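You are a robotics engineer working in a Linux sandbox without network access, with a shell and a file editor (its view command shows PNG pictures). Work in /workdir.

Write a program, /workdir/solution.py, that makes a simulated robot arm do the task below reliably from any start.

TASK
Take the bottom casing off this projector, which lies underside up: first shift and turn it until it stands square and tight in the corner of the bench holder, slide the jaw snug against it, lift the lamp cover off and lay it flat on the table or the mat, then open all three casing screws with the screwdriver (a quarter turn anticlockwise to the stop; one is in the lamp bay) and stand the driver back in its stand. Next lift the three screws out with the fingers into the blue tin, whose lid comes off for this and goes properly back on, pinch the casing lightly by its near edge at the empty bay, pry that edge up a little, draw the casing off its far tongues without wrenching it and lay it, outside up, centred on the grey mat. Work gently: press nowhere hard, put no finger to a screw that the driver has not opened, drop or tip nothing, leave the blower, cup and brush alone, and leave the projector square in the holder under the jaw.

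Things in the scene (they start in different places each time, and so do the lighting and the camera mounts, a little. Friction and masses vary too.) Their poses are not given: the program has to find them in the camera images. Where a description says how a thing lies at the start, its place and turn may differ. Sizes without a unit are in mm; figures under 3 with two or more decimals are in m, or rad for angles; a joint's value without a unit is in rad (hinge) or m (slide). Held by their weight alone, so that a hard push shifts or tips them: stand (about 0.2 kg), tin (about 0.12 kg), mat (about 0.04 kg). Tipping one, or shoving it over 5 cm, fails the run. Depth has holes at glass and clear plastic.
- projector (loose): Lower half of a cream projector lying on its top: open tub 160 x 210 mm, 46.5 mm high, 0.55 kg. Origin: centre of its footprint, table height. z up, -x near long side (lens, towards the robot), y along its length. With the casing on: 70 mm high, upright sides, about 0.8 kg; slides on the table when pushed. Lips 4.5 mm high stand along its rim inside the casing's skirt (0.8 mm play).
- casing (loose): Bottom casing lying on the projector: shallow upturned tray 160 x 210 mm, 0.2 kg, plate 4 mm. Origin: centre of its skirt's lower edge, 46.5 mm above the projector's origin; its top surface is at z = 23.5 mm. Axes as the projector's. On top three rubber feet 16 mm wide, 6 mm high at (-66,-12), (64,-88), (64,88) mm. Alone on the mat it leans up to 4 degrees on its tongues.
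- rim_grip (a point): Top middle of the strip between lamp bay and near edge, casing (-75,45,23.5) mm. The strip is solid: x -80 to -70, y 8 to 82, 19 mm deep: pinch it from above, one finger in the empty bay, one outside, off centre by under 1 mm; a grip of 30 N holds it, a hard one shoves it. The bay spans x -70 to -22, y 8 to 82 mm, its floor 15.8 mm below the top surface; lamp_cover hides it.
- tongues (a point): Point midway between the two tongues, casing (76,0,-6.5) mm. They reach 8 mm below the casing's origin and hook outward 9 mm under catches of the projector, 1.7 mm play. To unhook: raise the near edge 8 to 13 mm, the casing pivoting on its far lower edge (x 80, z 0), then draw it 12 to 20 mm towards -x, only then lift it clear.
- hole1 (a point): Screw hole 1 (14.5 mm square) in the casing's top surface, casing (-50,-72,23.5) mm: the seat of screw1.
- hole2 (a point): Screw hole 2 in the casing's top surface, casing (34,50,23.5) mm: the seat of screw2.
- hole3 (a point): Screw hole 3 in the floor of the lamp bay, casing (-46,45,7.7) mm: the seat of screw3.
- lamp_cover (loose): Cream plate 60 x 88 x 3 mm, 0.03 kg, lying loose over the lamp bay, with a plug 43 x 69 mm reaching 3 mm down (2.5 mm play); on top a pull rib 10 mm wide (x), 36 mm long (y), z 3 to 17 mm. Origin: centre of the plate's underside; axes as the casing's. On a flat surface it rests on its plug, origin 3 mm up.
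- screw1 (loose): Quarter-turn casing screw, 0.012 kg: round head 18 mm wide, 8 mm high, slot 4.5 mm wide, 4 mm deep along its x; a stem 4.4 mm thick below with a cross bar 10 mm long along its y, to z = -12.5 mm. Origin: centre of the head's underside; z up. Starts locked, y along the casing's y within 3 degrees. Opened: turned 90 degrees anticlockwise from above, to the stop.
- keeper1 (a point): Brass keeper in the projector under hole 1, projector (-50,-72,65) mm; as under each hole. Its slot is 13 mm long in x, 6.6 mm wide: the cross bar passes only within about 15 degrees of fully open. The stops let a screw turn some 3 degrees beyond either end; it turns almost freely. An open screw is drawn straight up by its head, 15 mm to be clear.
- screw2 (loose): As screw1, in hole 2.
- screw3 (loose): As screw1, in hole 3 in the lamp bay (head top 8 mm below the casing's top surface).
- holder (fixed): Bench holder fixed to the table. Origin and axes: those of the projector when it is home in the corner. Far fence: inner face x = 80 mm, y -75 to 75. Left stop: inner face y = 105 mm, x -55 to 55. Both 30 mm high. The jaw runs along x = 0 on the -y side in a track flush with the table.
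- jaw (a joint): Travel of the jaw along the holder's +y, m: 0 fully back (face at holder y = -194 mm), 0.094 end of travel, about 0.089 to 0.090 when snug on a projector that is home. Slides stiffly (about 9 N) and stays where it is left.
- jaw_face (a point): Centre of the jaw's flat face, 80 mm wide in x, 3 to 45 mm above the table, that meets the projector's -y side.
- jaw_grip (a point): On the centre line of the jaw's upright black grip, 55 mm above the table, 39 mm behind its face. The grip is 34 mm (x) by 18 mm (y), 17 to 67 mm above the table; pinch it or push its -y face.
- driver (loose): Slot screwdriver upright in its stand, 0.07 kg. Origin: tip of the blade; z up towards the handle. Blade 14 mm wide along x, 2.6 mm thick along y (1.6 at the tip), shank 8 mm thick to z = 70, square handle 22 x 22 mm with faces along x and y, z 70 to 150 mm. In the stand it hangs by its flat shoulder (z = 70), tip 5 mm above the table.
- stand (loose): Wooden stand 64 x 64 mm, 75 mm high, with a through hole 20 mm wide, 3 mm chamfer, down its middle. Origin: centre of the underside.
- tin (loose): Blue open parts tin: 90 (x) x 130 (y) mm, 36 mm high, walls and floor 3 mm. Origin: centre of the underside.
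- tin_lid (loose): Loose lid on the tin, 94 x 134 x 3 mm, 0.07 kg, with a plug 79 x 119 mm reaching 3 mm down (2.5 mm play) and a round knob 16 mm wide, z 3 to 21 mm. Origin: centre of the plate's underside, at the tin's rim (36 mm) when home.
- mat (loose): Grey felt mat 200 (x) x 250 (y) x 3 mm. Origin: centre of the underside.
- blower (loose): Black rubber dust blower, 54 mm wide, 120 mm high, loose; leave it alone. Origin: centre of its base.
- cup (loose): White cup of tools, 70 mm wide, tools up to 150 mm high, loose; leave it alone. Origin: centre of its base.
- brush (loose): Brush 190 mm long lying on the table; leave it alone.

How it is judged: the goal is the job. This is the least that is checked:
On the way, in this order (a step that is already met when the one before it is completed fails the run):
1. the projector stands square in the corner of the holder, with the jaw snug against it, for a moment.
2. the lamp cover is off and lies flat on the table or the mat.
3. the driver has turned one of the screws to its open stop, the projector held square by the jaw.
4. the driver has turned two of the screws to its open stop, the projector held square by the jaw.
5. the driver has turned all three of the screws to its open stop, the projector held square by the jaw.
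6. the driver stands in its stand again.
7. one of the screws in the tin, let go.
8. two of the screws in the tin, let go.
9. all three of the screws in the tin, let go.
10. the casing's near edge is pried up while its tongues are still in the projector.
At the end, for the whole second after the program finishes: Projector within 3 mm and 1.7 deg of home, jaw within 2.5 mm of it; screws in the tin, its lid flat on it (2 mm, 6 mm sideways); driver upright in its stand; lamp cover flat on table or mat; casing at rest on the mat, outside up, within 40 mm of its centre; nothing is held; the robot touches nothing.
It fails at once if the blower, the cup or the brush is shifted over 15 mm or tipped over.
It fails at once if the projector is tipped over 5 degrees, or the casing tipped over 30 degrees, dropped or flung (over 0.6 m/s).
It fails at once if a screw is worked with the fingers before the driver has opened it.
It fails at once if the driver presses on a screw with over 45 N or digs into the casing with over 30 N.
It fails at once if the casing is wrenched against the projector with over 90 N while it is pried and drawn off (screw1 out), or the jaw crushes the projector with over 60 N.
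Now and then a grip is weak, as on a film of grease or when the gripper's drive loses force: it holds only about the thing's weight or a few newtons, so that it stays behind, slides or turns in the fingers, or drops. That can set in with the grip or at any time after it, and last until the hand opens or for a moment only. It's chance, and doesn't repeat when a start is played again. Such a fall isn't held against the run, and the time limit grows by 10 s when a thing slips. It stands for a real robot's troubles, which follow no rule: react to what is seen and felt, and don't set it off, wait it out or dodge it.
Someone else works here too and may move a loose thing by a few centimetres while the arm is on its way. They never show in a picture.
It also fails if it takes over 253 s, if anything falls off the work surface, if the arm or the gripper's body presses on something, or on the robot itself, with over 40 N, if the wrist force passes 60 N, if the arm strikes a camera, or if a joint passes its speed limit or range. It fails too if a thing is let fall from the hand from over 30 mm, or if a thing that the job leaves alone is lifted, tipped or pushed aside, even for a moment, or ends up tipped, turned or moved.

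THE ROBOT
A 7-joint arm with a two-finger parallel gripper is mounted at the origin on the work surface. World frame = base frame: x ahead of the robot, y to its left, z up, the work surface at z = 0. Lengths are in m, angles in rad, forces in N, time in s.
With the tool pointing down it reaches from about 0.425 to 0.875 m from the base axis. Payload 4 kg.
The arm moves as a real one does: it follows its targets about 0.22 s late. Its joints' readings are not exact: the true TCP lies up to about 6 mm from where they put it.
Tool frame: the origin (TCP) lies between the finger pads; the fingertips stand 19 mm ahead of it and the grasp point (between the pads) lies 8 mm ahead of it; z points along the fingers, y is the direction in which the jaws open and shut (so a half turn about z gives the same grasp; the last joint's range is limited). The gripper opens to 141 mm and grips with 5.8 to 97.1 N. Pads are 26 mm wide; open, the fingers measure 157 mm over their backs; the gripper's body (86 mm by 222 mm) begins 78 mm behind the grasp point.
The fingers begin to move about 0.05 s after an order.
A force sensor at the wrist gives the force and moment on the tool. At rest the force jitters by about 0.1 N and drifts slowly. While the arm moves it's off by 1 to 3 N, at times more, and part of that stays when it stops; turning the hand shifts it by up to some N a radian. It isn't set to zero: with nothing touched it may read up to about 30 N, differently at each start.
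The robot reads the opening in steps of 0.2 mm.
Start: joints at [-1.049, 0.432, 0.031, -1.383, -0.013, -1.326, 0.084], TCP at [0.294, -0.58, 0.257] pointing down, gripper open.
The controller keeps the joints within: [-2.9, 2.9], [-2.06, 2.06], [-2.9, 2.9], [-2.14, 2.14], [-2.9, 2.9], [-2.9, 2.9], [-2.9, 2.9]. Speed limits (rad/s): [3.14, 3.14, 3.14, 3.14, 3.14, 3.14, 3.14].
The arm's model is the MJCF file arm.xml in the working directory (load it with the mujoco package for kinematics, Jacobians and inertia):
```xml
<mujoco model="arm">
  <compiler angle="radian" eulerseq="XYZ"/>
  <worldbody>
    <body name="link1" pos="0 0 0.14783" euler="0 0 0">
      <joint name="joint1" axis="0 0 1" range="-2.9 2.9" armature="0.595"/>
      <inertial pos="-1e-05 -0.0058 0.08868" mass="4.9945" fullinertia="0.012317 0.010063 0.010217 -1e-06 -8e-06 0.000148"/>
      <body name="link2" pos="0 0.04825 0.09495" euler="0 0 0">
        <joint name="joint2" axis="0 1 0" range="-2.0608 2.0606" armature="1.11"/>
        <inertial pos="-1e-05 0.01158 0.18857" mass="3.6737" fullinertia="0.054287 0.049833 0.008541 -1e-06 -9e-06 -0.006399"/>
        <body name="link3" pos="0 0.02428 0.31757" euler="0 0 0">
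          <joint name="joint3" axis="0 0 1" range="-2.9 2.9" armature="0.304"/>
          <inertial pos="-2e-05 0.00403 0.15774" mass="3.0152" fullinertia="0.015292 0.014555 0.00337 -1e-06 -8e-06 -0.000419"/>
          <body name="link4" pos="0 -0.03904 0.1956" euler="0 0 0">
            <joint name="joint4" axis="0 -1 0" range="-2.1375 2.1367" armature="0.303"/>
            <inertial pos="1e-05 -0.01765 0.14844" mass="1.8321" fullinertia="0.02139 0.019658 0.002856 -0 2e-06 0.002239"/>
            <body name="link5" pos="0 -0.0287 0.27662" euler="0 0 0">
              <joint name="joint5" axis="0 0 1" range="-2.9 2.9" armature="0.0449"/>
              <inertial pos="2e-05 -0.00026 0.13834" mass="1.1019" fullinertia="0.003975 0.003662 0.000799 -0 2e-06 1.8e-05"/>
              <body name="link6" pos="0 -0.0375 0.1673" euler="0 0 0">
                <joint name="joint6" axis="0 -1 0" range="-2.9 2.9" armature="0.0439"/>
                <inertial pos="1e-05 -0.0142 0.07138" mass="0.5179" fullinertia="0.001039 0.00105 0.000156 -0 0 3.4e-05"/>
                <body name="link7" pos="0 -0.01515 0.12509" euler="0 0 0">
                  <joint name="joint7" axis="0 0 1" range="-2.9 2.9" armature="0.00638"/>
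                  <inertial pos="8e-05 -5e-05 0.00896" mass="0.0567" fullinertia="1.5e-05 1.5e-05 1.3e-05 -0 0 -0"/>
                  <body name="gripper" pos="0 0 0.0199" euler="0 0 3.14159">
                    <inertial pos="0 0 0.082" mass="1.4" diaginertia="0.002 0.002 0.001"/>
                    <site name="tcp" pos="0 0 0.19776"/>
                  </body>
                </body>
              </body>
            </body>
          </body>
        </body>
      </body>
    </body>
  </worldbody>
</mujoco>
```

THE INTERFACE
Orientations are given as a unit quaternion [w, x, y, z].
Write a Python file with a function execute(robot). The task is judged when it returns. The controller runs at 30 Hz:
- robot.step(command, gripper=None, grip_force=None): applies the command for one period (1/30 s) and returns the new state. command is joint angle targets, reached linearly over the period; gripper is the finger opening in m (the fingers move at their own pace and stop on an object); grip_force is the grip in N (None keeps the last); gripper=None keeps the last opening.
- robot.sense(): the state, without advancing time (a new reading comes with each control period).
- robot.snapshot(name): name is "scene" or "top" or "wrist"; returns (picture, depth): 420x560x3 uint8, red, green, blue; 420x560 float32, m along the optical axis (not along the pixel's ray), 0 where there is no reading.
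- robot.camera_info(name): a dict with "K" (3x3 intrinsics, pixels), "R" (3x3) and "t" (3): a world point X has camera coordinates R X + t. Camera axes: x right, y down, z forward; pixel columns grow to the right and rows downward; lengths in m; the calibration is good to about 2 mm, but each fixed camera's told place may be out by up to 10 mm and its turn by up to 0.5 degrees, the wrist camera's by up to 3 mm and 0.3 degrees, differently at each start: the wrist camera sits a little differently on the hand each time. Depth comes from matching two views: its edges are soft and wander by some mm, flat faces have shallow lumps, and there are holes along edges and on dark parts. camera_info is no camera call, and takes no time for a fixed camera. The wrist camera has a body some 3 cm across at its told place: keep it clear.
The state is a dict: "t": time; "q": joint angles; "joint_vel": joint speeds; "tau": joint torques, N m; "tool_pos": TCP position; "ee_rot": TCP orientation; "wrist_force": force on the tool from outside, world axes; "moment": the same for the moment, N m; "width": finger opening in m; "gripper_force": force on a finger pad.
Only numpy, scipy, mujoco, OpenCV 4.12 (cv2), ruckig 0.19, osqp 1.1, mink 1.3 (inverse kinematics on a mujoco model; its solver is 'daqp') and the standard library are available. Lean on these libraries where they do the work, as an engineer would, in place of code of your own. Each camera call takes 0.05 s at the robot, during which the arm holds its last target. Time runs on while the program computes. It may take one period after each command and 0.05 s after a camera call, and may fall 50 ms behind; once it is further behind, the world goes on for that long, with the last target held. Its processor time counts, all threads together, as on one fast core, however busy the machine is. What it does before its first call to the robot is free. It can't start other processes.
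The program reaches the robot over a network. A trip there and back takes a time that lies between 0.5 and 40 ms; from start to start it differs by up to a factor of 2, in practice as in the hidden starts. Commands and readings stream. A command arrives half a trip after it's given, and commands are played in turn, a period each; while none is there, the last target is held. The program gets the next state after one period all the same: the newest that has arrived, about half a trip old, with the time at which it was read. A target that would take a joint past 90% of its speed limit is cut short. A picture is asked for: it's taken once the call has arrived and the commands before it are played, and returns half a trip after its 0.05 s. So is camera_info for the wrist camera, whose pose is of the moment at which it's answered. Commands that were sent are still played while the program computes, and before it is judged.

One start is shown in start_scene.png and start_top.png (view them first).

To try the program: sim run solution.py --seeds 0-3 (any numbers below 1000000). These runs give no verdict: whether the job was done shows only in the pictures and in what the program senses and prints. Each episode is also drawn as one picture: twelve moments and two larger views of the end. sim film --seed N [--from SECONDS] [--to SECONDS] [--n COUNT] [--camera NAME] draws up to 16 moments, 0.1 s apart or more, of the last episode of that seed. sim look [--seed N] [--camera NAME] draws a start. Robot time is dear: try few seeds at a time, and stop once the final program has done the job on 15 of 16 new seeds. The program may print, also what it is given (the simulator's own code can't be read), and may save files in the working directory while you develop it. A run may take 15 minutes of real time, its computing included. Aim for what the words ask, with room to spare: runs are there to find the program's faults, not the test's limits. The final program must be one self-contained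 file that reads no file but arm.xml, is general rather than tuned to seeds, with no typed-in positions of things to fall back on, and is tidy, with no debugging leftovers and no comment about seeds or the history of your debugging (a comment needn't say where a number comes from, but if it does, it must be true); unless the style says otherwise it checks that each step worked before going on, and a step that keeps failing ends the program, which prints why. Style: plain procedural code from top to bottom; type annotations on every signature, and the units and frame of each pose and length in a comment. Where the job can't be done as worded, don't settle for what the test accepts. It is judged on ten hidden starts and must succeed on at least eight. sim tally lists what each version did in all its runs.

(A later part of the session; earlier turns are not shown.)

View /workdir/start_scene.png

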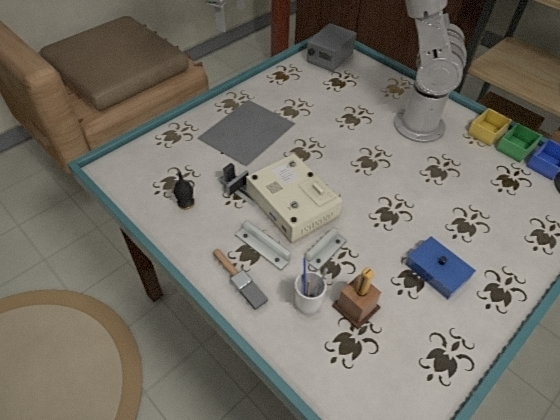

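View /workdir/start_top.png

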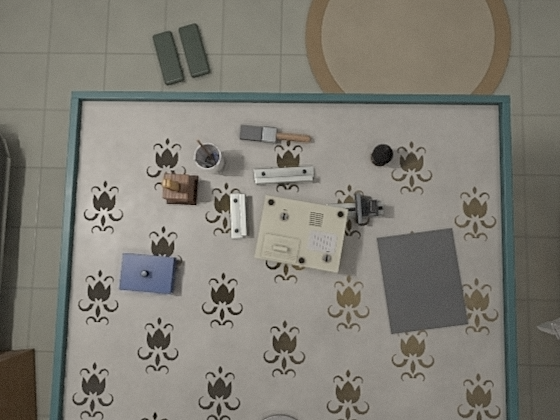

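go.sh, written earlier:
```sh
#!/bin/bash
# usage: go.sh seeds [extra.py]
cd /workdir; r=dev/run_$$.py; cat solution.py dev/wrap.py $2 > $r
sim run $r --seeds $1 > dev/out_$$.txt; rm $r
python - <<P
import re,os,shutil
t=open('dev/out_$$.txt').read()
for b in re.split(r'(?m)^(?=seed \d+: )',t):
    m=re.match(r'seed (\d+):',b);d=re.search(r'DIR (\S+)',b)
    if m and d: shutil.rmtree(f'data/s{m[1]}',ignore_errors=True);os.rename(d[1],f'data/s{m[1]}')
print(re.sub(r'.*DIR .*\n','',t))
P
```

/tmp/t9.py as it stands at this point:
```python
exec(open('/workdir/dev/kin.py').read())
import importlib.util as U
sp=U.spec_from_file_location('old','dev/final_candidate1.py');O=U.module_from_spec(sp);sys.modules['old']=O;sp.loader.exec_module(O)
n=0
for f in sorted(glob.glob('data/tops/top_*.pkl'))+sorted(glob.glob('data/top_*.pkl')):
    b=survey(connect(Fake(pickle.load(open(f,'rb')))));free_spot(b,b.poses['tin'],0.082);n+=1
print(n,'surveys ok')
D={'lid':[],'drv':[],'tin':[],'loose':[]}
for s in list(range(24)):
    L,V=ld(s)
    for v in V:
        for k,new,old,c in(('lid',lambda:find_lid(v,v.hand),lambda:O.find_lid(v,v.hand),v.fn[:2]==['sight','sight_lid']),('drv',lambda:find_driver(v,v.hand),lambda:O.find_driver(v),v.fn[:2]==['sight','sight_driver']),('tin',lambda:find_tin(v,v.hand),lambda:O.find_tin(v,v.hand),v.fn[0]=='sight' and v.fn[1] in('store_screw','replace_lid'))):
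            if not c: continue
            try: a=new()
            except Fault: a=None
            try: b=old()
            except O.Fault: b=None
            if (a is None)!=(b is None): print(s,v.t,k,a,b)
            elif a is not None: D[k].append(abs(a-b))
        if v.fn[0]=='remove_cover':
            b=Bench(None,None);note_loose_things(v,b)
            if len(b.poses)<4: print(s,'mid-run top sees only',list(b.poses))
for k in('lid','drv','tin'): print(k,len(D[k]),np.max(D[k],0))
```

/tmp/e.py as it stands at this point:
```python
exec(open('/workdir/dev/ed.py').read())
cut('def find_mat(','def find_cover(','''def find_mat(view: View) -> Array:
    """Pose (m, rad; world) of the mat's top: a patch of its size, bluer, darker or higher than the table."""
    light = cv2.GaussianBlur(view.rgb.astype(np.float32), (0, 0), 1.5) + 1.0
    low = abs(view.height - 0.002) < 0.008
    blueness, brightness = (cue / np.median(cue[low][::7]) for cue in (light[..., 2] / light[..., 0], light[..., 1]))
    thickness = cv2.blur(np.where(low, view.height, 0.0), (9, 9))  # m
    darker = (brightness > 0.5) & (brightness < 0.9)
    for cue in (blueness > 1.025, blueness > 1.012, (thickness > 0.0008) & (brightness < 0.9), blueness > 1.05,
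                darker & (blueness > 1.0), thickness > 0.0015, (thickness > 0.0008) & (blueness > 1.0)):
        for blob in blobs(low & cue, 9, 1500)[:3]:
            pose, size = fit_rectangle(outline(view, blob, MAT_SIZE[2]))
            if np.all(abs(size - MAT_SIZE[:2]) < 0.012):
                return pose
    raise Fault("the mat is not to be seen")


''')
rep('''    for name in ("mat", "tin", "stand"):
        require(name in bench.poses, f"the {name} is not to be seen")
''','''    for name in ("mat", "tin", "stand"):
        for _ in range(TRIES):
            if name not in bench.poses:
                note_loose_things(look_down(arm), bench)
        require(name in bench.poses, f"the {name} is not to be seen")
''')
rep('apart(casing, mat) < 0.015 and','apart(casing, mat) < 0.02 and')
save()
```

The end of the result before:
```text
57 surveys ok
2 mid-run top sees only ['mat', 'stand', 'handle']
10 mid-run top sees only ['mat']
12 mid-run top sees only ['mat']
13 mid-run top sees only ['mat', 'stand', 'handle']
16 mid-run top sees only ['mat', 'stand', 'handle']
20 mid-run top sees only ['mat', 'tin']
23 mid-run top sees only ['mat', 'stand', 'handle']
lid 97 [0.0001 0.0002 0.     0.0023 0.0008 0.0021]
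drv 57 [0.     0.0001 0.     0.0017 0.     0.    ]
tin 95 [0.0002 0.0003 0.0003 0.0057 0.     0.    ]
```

```bash
cd /workdir && cp solution.py dev/final_candidate2.py && sim run solution.py --seeds 1009 | grep -v drawn; sim run solution.py --seeds 3000-3003 | grep -v drawn; sim run solution.py --seeds 3004-3007 | grep -v drawn
```

```text
seed 1009: ran (168.42 s, 0.47 s of it while the program computed)
  peaks (forces smoothed over 0.04 s; joint_speed as a share of its limit): {'wrist_N': 24.1, 'joint_speed': 0.73}; upsets: ['mat was moved 32 mm at 0.9 s']
  printed:
    Done: the casing lies on the mat.
1 run
seed 3000: ran (202.76 s, 0.68 s of it while the program computed)
  peaks (forces smoothed over 0.04 s; joint_speed as a share of its limit): {'wrist_N': 22.77, 'joint_speed': 0.73}; upsets: ['mat was moved 17 mm at 1.2 s']
  printed:
    41 s, remove_cover: the grip is weak
    171 s, remove_casing: the casing does not lie centred on the mat
    185 s, remove_casing: the casing does not lie centred on the mat
    Done: the casing lies on the mat.
seed 3001: ran (172.77 s, 0.48 s of it while the program computed)
  peaks (forces smoothed over 0.04 s; joint_speed as a share of its limit): {'wrist_N': 22.96, 'joint_speed': 0.73}
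  printed:
    Done: the casing lies on the mat.
seed 3002: ran (172.44 s, 0.54 s of it while the program computed)
  peaks (forces smoothed over 0.04 s; joint_speed as a share of its limit): {'wrist_N': 23.97, 'joint_speed': 0.73}
  printed:
    100 s, remove_lid: the hand met something on its way
    Done: the casing lies on the mat.
seed 3003: ran (166.04 s, 0.46 s of it while the program computed)
  peaks (forces smoothed over 0.04 s; joint_speed as a share of its limit): {'wrist_N': 23.35, 'joint_speed': 0.73}
  printed:
    Done: the casing lies on the mat.
4 run
seed 3004: ran (169.9 s, 0.33 s of it while the program computed)
  peaks (forces smoothed over 0.04 s; joint_speed as a share of its limit): {'wrist_N': 23.93, 'joint_speed': 0.73}
  printed:
    Done: the casing lies on the mat.
seed 3005: ran (214.22 s, 0.23 s of it while the program computed)
  peaks (forces smoothed over 0.04 s; joint_speed as a share of its limit): {'wrist_N': 24.47, 'joint_speed': 0.73}; upsets: ['mat was moved 35 mm at 192.0 s']
  printed:
    41 s, remove_cover: the grip is weak
    73 s, open_screws: the driver was loose in the fingers
    197 s, remove_casing: the casing does not lie centred on the mat
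    Done: the casing lies on the mat.
seed 3006: ran (172.5 s, 0.3 s of it while the program computed)
  peaks (forces smoothed over 0.04 s; joint_speed as a share of its limit): {'wrist_N': 23.4, 'joint_speed': 0.73}; upsets: ['mat was moved 27 mm at 22.6 s']
  printed:
    Done: the casing lies on the mat.
seed 3007: ran (190.73 s, 0.45 s of it while the program computed)
  peaks (forces smoothed over 0.04 s; joint_speed as a share of its limit): {'wrist_N': 22.94, 'joint_speed': 0.73}; upsets: ['mat was moved 22 mm at 169.2 s']
  printed:
    42 s, remove_cover: the grip is weak
    58 s, open_screws: it slipped out of the fingers
    174 s, remove_casing: the casing does not lie centred on the mat
    Done: the casing lies on the mat.
4 run
```

```bash
cd /workdir && sim film --seed 3000 --from 161 --to 201 --n 16 --camera top; sim film --seed 3002 --from 95 --to 103 --n 16 --camera wrist
```

```text
picture: /workdir/pics/part_9_3000.png
picture: /workdir/pics/part_10_3002.png
```

View /workdir/pics/part_9_3000.png

View /workdir/pics/part_10_3002.png

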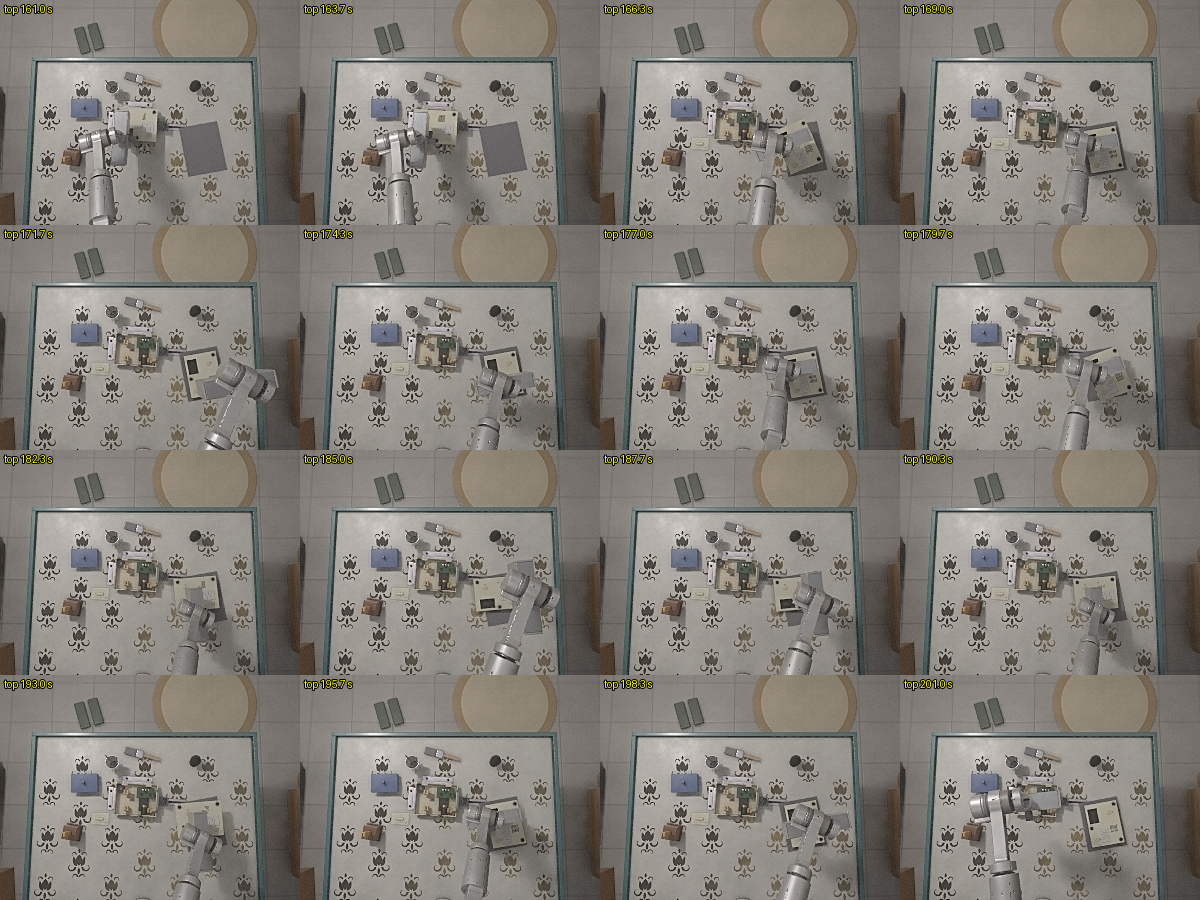

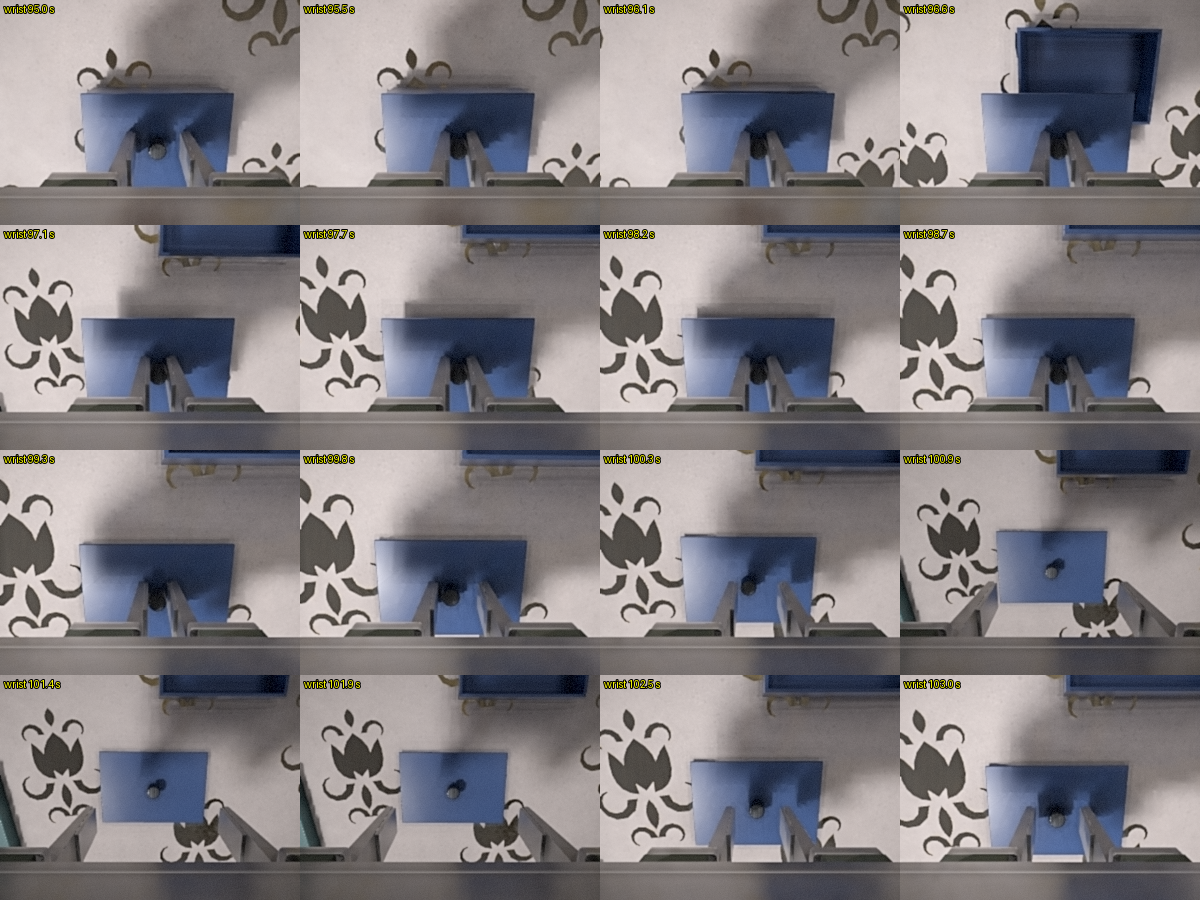

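```bash
cd /workdir && dev/go.sh 3000 | grep -v drawn; cat > /tmp/t9.py <<'E'
exec(open('/workdir/dev/kin.py').read())
def cands(view):
    light = cv2.GaussianBlur(view.rgb.astype(np.float32), (0, 0), 1.5) + 1.0
    low = abs(view.height - 0.002) < 0.008
    blueness, brightness = (cue / np.median(cue[low][::7]) for cue in (light[..., 2] / light[..., 0], light[..., 1]))
    thickness = cv2.blur(np.where(low, view.height, 0.0), (9, 9))
    darker = (brightness > 0.5) & (brightness < 0.9);out=[]
    for k,cue in enumerate((blueness > 1.025, blueness > 1.012, (thickness > 0.0008) & (brightness < 0.9), blueness > 1.05,darker & (blueness > 1.0), thickness > 0.0015, (thickness > 0.0008) & (blueness > 1.0))):
        for blob in blobs(low & cue, 9, 1500)[:3]:
            pose, size = fit_rectangle(outline(view, blob, MAT_SIZE[2]))
            if np.all(abs(size - MAT_SIZE[:2]) < 0.012):
                out_=(abs(local(pose,view.points[low])[:,:2])-size/2).max(axis=1);h=view.height[low]
                st=np.median(h[(out_<-.003)&(out_>-.02)])-np.median(h[(out_>.003)&(out_<.02)])
                out.append((k,pose,st*1e3,cue[low][(out_<-.003)&(out_>-.02)].mean(),cue[low][(out_>.003)&(out_<.02)].mean()))
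    return out
R=[]
for f in sorted(glob.glob('data/tops/top_*.pkl'))+sorted(glob.glob('data/top_*.pkl')):
    R+=[c[2:] for c in cands(look_down(connect(Fake(pickle.load(open(f,'rb'))))))]
print('top',np.percentile(R,[0,5,50,95,100],axis=0));R=[]
for s in (1,2,9,10,12,13,14,15,16,17,18,19,20,21,22,23,3000):
    L,V=ld(s)
    for v in V:
        if v.fn[0] in('remove_casing','remove_cover'):
            C=cands(v)
            if s==3000:
                for c in C: print(round(v.t),v.eye[2].round(2),c)
            else: R+=[c[2:] for c in C]
print('run',np.percentile(R,[0,5,50,95,100],axis=0))
E
python /tmp/t9.py
```

```text
seed 3000: ran (193.42 s, 0.8 s of it while the program computed)
  peaks (forces smoothed over 0.04 s; joint_speed as a share of its limit): {'wrist_N': 23.37, 'joint_speed': 0.73}; upsets: ['mat was moved 17 mm at 1.2 s']
  printed:
    [41.6] 42 s, remove_cover: the grip is weak
    [46.2] 46 s, remove_cover: the grip is weak
    [176.0] 176 s, remove_casing: the casing does not lie centred on the mat
    [191.8] Done: the casing lies on the mat.
    [191.8] end
1 run

top [[2.0286 0.6786 0.    ]
 [2.1757 0.8582 0.    ]
 [2.5693 0.9807 0.0284]
 [3.0499 1.     0.1375]
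 [3.2954 1.     0.2089]]
38 1.22 (0, array([ 0.4528, -0.2987,  0.003 , -1.3768,  0.    ,  0.    ]), np.float32(2.3643227), np.float64(1.0), np.float64(0.061629379485014776))
38 1.22 (1, array([ 0.4535, -0.2989,  0.003 , -1.3733,  0.    ,  0.    ]), np.float32(2.5590358), np.float64(0.9950932286555446), np.float64(0.06087304765718863))
38 1.22 (2, array([ 0.4512, -0.2974,  0.003 , -1.397 ,  0.    ,  0.    ]), np.float32(2.579969), np.float64(0.9590729783037475), np.float64(0.008159934720522236))
38 1.22 (4, array([ 0.4512, -0.2989,  0.003 , -1.3862,  0.    ,  0.    ]), np.float32(2.6091716), np.float64(0.9990176817288802), np.float64(0.024586860137041516))
38 1.22 (6, array([ 0.4518, -0.2976,  0.003 , -1.3849,  0.    ,  0.    ]), np.float32(2.5629659), np.float64(0.9368266405484819), np.float64(0.09790491539081386))
43 1.22 (0, array([ 0.4532, -0.2986,  0.003 , -1.3815,  0.    ,  0.    ]), np.float32(2.5168562), np.float64(1.0), np.float64(0.056986070071760236))
43 1.22 (2, array([ 0.4518, -0.2986,  0.003 , -1.3904,  0.    ,  0.    ]), np.float32(2.752392), np.float64(0.9386745796241345), np.float64(0.010551948051948052))
43 1.22 (4, array([ 0.4512, -0.2989,  0.003 , -1.3855,  0.    ,  0.    ]), np.float32(2.7328718), np.float64(0.9990147783251232), np.float64(0.02374245472837022))
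43 1.22 (5, array([ 0.4566, -0.3032,  0.003 , -1.4425,  0.    ,  0.    ]), np.float32(2.5622752), np.float64(0.8051055473735886), np.float64(0.06204963971176942))
48 1.22 (0, array([ 0.4531, -0.2984,  0.003 , -1.379 ,  0.    ,  0.    ]), np.float32(2.5572233), np.float64(1.0), np.float64(0.05646860514117151))
48 1.22 (2, array([ 0.4507, -0.2971,  0.003 , -1.4022,  0.    ,  0.    ]), np.float32(2.830513), np.float64(0.9537773359840954), np.float64(0.036511156186612576))
48 1.22 (4, array([ 0.4508, -0.2987,  0.003 , -1.386 ,  0.    ,  0.    ]), np.float32(2.8235166), np.float64(0.9995083579154376), np.float64(0.024859663191659984))
48 1.22 (6, array([ 0.454 , -0.2995,  0.003 , -1.4227,  0.    ,  0.    ]), np.float32(2.6077864), np.float64(0.943081452404318), np.float64(0.07716913234706117))
168 1.22 (0, array([ 0.4531, -0.2984,  0.003 , -1.3793,  0.    ,  0.    ]), np.float32(2.3805733), np.float64(1.0), np.float64(0.05780590717299578))
168 1.22 (2, array([ 0.4515, -0.2983,  0.003 , -1.396 ,  0.    ,  0.    ]), np.float32(2.6371515), np.float64(0.9719073435189749), np.float64(0.014198782961460446))
168 1.22 (4, array([ 0.4513, -0.2987,  0.003 , -1.3842,  0.    ,  0.    ]), np.float32(2.6040442), np.float64(0.9990220048899755), np.float64(0.023752012882447666))
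168 1.22 (5, array([ 0.4561, -0.2972,  0.003 , -1.4605,  0.    ,  0.    ]), np.float32(2.3971279), np.float64(0.8814328960645812), np.float64(0.07419758232596915))
168 1.22 (6, array([ 0.4554, -0.301 ,  0.003 , -1.4303,  0.    ,  0.    ]), np.float32(2.5966086), np.float64(0.950509461426492), np.float64(0.06035502958579882))
176 0.49 (1, array([ 0.4699, -0.2615,  0.003 ,  0.1226,  0.    ,  0.    ]), np.float32(1.170476), np.float64(0.556655176248193), np.float64(0.1456))
176 0.49 (5, array([ 0.4506, -0.3005,  0.003 , -1.376 ,  0.    ,  0.    ]), np.float32(2.9293346), np.float64(0.9990223463687151), np.float64(0.004089691157805669))
176 0.49 (6, array([ 0.4521, -0.3057,  0.003 , -1.3794,  0.    ,  0.    ]), np.float32(2.8252385), np.float64(0.8698530599063459), np.float64(0.15570934256055363))
run [[1.8046 0.6118 0.    ]
 [2.2633 0.7849 0.    ]
 [2.7732 0.9873 0.0141]
 [3.0267 1.     0.1181]
 [3.1603 1.     0.2124]]
```

```bash
cd /workdir && cat > /tmp/e.py <<'E'
exec(open('/workdir/dev/ed.py').read())
rep('''            if np.all(abs(size - MAT_SIZE[:2]) < 0.012):
                return pose
''','''            if np.any(abs(size - MAT_SIZE[:2]) > 0.012):
                continue
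            beyond = (abs(local(pose, view.points[low])[:, :2]) - size / 2).max(axis=1)  # m outside its edge
            inner, outer = abs(beyond + 0.012) < 0.009, abs(beyond - 0.012) < 0.009
            edge_height = np.median(view.height[low][inner]) - np.median(view.height[low][outer])
            if cue[low][inner].mean() > 0.75 and edge_height > MAT_SIZE[2] / 2:
                return pose
''')
save()
E
python /tmp/e.py; cat > /tmp/t9.py <<'E'
exec(open('/workdir/dev/kin.py').read())
import importlib.util as U
sp=U.spec_from_file_location('old','dev/final_candidate2.py');O=U.module_from_spec(sp);sys.modules['old']=O;sp.loader.exec_module(O)
VV=[('top',look_down(connect(Fake(pickle.load(open(f,'rb')))))) for f in sorted(glob.glob('data/tops/top_*.pkl'))+sorted(glob.glob('data/top_*.pkl'))]
for s in (1,2,9,10,12,13,14,15,16,17,18,19,20,21,22,23,3000): VV+=[((s,round(v.t),v.eye[2].round(2)),v) for v in ld(s)[1] if v.fn[0]=='remove_casing']
for n,v in VV:
    try: a=find_mat(v)
    except Fault: a=None
    try: b=O.find_mat(v)
    except O.Fault: b=None
    if a is None or b is None or apart(a,b)>0.002: print(n,a,b)
print(len(VV))
E
python /tmp/t9.py
```

```text
(12, 186, np.float64(0.49)) [ 0.4731 -0.3414  0.003  -1.3094  0.      0.    ] [ 0.4736 -0.3389  0.003  -1.3163  0.      0.    ]
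(18, 173, np.float64(1.23)) None None
(3000, 176, np.float64(0.49)) [ 0.4506 -0.3005  0.003  -1.376   0.      0.    ] [ 0.4699 -0.2615  0.003   0.1226  0.      0.    ]
(3000, 183, np.float64(1.22)) None None
(3000, 190, np.float64(0.49)) None None
97
```

```bash
cd /workdir && cp solution.py dev/final_candidate3.py; for r in 4000-4003 4004-4007; do sim run solution.py --seeds $r | grep -v drawn; done
```

```text
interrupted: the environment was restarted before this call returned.
```

Call bash:
```json
{"restart": true}
```

```bash
cd /workdir; ls -l solution.py dev/final_candidate*; cmp solution.py dev/final_candidate3.py && echo same_as_3; diff dev/final_candidate2.py solution.py; timeout 30 sim tally | tail -12; ls -lt pics | head -8; pgrep -af "sim run" | head; for d in $(ls -dt /tmp/bash_jobs.*/* | head -4); do grep -l "seed 400" $d/stdout 2>/dev/null | xargs -r cat; done
```

```text
-rw-r--r-- 1 agent agent 86016 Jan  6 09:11 dev/final_candidate1.py
-rw-r--r-- 1 agent agent 86754 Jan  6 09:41 dev/final_candidate2.py
-rw-r--r-- 1 agent agent 87151 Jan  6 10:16 dev/final_candidate3.py
-rw-r--r-- 1 agent agent 87151 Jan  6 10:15 solution.py
same_as_3
821c821,826
<             if np.all(abs(size - MAT_SIZE[:2]) < 0.012):
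---
>             if np.any(abs(size - MAT_SIZE[:2]) > 0.012):
>                 continue
>             beyond = (abs(local(pose, view.points[low])[:, :2]) - size / 2).max(axis=1)  # m outside its edge
>             inner, outer = abs(beyond + 0.012) < 0.009, abs(beyond - 0.012) < 0.009
>             edge_height = np.median(view.height[low][inner]) - np.median(view.height[low][outer])
>             if cue[low][inner].mean() > 0.75 and edge_height > MAT_SIZE[2] / 2:
version 29, dev/run_23390.py: 1 runs, on seeds 19; peak wrist force 44 N, highest fall 282 mm, largest shift of a thing to be left alone 0 mm
version 30, dev/run_23391.py: 1 runs, on seeds 20; peak wrist force 23 N, highest fall 79 mm, largest shift of a thing to be left alone 0 mm
version 31, dev/run_6731.py: 1 runs, on seeds 19; peak wrist force 22 N, highest fall 0 mm, largest shift of a thing to be left alone 0 mm
version 32, dev/run_6732.py: 1 runs, on seeds 1; peak wrist force 35 N, highest fall 19 mm, largest shift of a thing to be left alone 0 mm
version 33, dev/run_6734.py: 1 runs, on seeds 9; peak wrist force 28 N, highest fall 40 mm, largest shift of a thing to be left alone 0 mm
version 34, dev/run_6733.py: 1 runs, on seeds 2; peak wrist force 23 N, highest fall 62 mm, largest shift of a thing to be left alone 0 mm
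version 35, solution.py: 12 runs, on seeds 1000-1011; peak wrist force 25 N, highest fall 0 mm, largest shift of a thing to be left alone 0 mm
version 36, dev/run_32497.py: 1 runs, on seeds 1000; peak wrist force 24 N, highest fall 0 mm, largest shift of a thing to be left alone 0 mm
version 37, dev/grab.py: 33 runs, on seeds 1009,2000-2031; peak wrist force 0 N, highest fall 0 mm, largest shift of a thing to be left alone 0 mm
version 38, solution.py: 9 runs, on seeds 1009,3000-3007; peak wrist force 24 N, highest fall 4 mm, largest shift of a thing to be left alone 0 mm
version 39, dev/run_20271.py: 1 runs, on seeds 3000; peak wrist force 23 N, highest fall 1 mm, largest shift of a thing to be left alone 0 mm
version 40, solution.py as it stands: 8 runs, on seeds 4000-4007; peak wrist force 24 N, highest fall 1 mm, largest shift of a thing to be left alone 0 mm
total 156144
-rw-r--r-- 1 agent agent 2094134 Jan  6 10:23 film_126_4003.png
-rw-r--r-- 1 agent agent 2021440 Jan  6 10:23 film_126_4002.png
-rw-r--r-- 1 agent agent 2143790 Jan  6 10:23 film_126_4001.png
-rw-r--r-- 1 agent agent 2109059 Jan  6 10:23 film_126_4000.png
-rw-r--r-- 1 agent agent 2022475 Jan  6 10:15 film_122_3000.png
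-rw-r--r-- 1 agent agent 1438620 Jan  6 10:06 part_10_3002.png
-rw-r--r-- 1 agent agent 1502081 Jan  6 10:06 part_9_3000.png
seed 4000: ran (171.97 s, 0.36 s of it while the program computed)
  peaks (forces smoothed over 0.04 s; joint_speed as a share of its limit): {'wrist_N': 23.6, 'joint_speed': 0.73}; upsets: ['mat was moved 28 mm at 29.8 s']
  printed:
    Done: the casing lies on the mat.
seed 4001: ran (184.05 s, 0.56 s of it while the program computed)
  peaks (forces smoothed over 0.04 s; joint_speed as a share of its limit): {'wrist_N': 23.53, 'joint_speed': 0.73}
  printed:
    127 s, store_screw: the grip is weak
    Done: the casing lies on the mat.
seed 4002: ran (176.37 s, 0.43 s of it while the program computed)
  peaks (forces smoothed over 0.04 s; joint_speed as a share of its limit): {'wrist_N': 23.0, 'joint_speed': 0.73}; upsets: ['mat was moved 17 mm at 0.9 s']
  printed:
    Done: the casing lies on the mat.
seed 4003: ran (175.61 s, 0.44 s of it while the program computed)
  peaks (forces smoothed over 0.04 s; joint_speed as a share of its limit): {'wrist_N': 23.99, 'joint_speed': 0.73}
  printed:
    158 s, remove_casing: the casing is loose in the fingers
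    Done: the casing lies on the mat.
4 run
```

```bash
cd /workdir && nproc && (timeout 600 sim run solution.py --seeds 4008-4011 > /tmp/last.txt 2>&1 &) ; python - <<'E'
import cv2,numpy as np
ims=[cv2.imread(f'pics/film_126_{s}.png')[675:] for s in range(4000,4004)]
cv2.imwrite('pics/ends.png',np.vstack([np.hstack(ims[:2]),np.hstack(ims[2:])]))
E
timeout 40 sim film --seed 4004 --from 150 --n 4 --camera top; grep -n "print(\|seed" solution.py
```

View /workdir/pics/ends.png

```text
4
picture: /workdir/pics/part_11_4004.png
1727:            print(f"{arm.state['t']:.0f} s, {job.__name__}: {fault}")
1750:        print(f"Stopped: {fault}.")
1752:        print("Done: the casing lies on the mat.")
```

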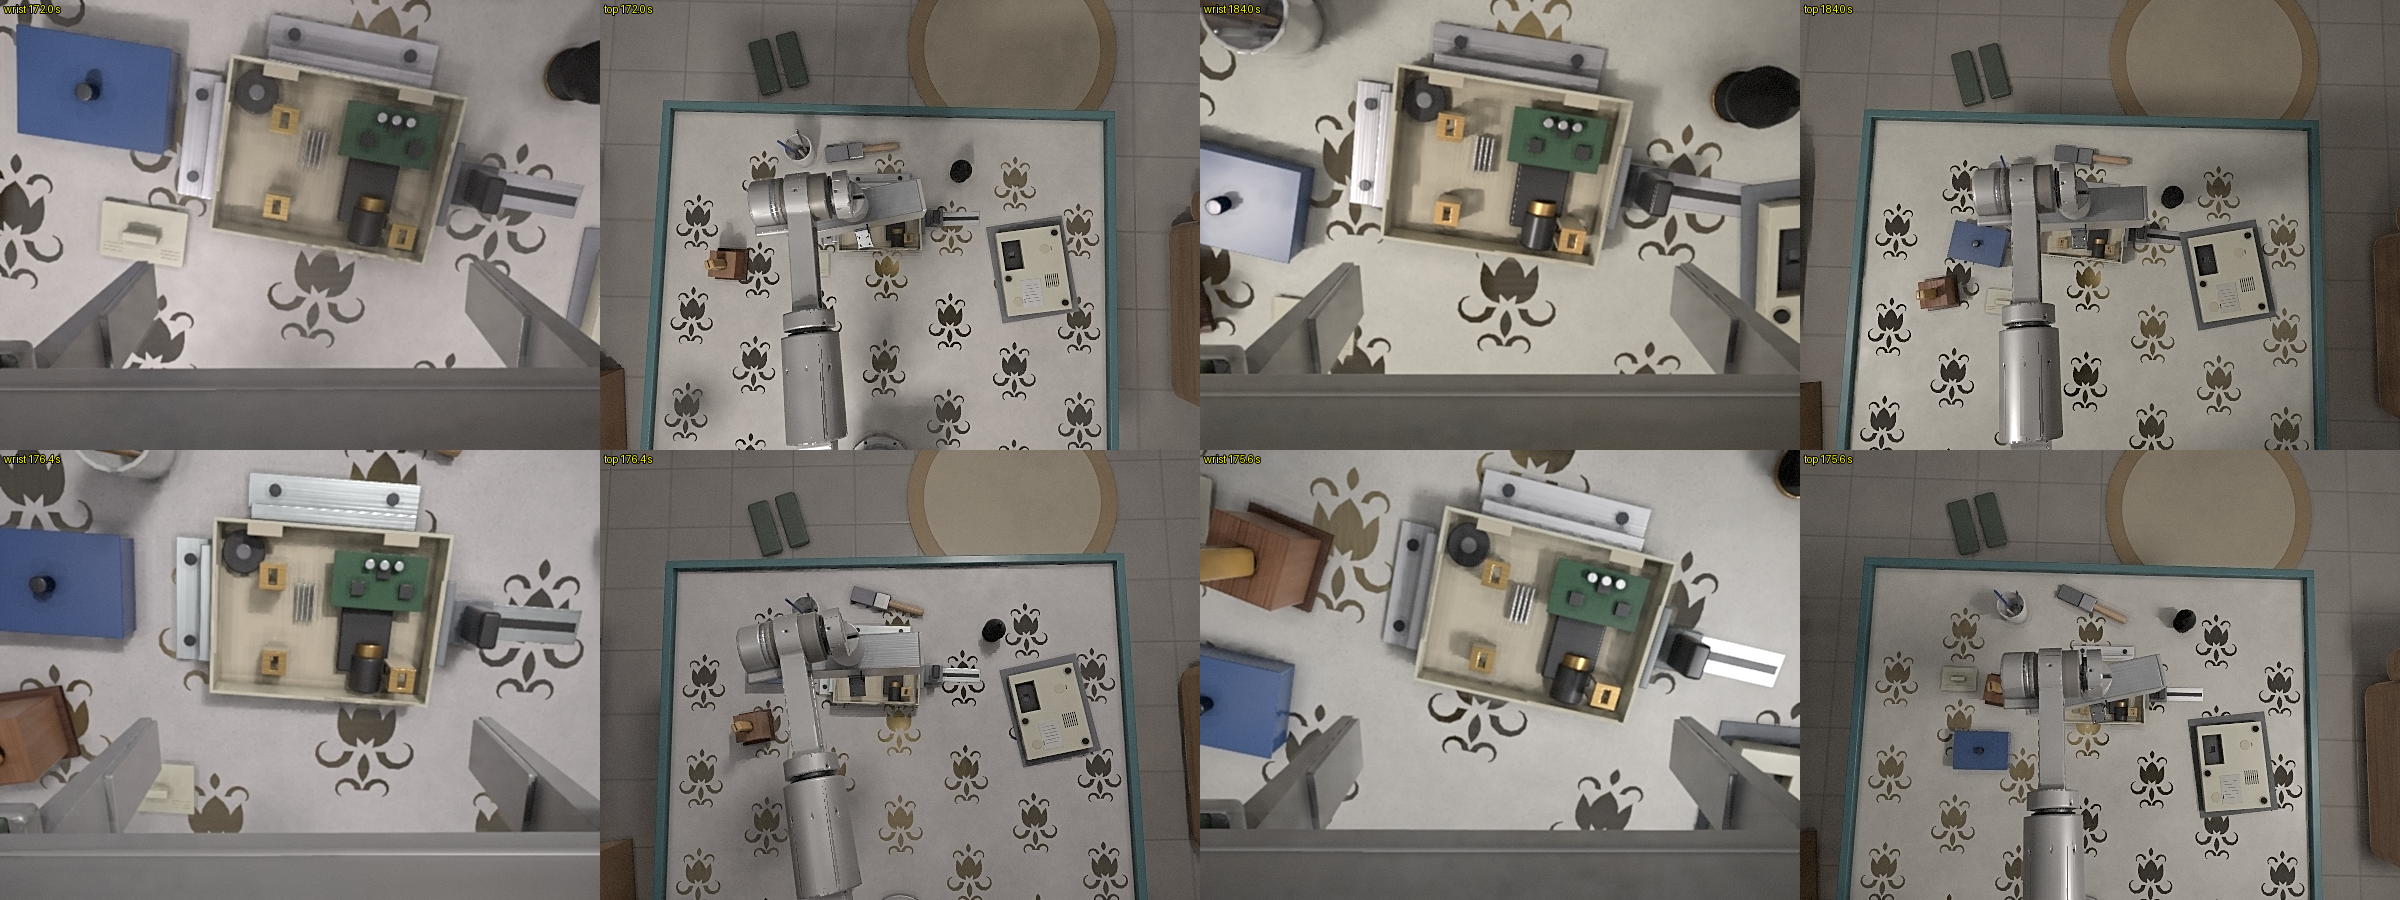

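```bash
cd /workdir && for s in 4005 4006 4007; do timeout 40 sim film --seed $s --from 150 --n 4 --camera top; done; python - <<'E'
import cv2,numpy as np,glob
ims=[cv2.imread(sorted(glob.glob(f'pics/part_*_{s}.png'))[-1]) for s in range(4004,4008)]
W=max(i.shape[1] for i in ims)
im=np.vstack([cv2.copyMakeBorder(i,0,0,0,W-i.shape[1],0) for i in ims]);f=2000/max(im.shape[:2])
cv2.imwrite('pics/ends2.png',cv2.resize(im,None,fx=f,fy=f,interpolation=cv2.INTER_CUBIC))
E
```

View /workdir/pics/ends2.png

```text
picture: /workdir/pics/part_12_4005.png
picture: /workdir/pics/part_13_4006.png
picture: /workdir/pics/part_14_4007.png
```

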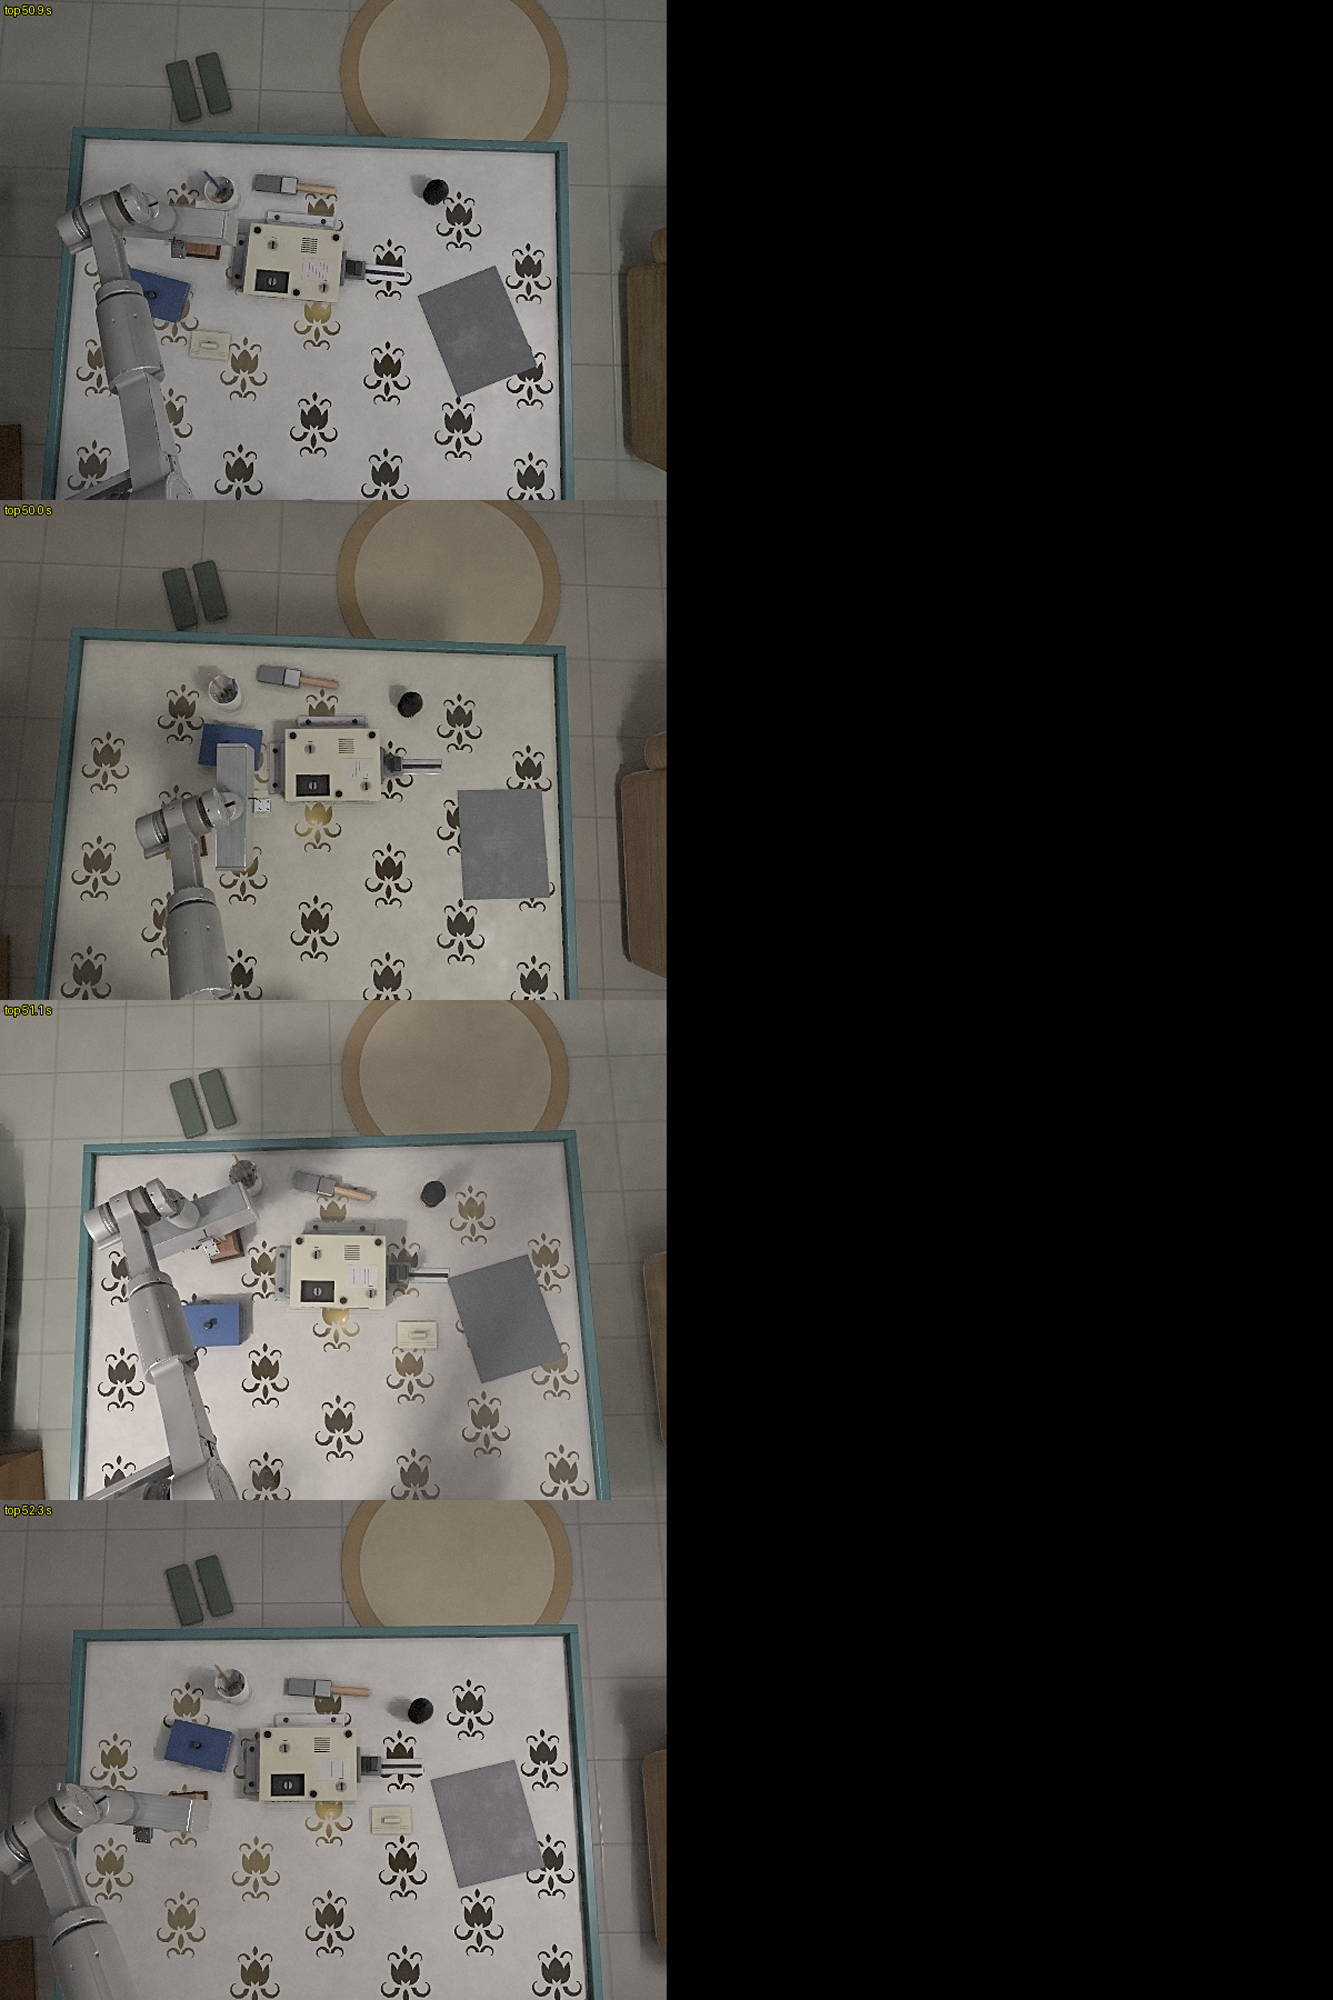

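```bash
cd /workdir && for i in $(seq 1 108); do pgrep -f "seeds 4008-401[1]" >/dev/null || break; sleep 5; done; cat /tmp/last.txt; cmp solution.py dev/final_candidate3.py && echo unchanged; python - <<'E'
import cv2,numpy as np,glob
fs=[sorted(glob.glob(f'pics/film_*_{s}.png')) for s in range(4008,4012)]
ims=[cv2.imread(f[-1])[675:] for f in fs if f]
if len(ims)==4: cv2.imwrite('pics/ends3.png',np.vstack([np.hstack(ims[:2]),np.hstack(ims[2:])]))
E
```

View /workdir/pics/ends3.png

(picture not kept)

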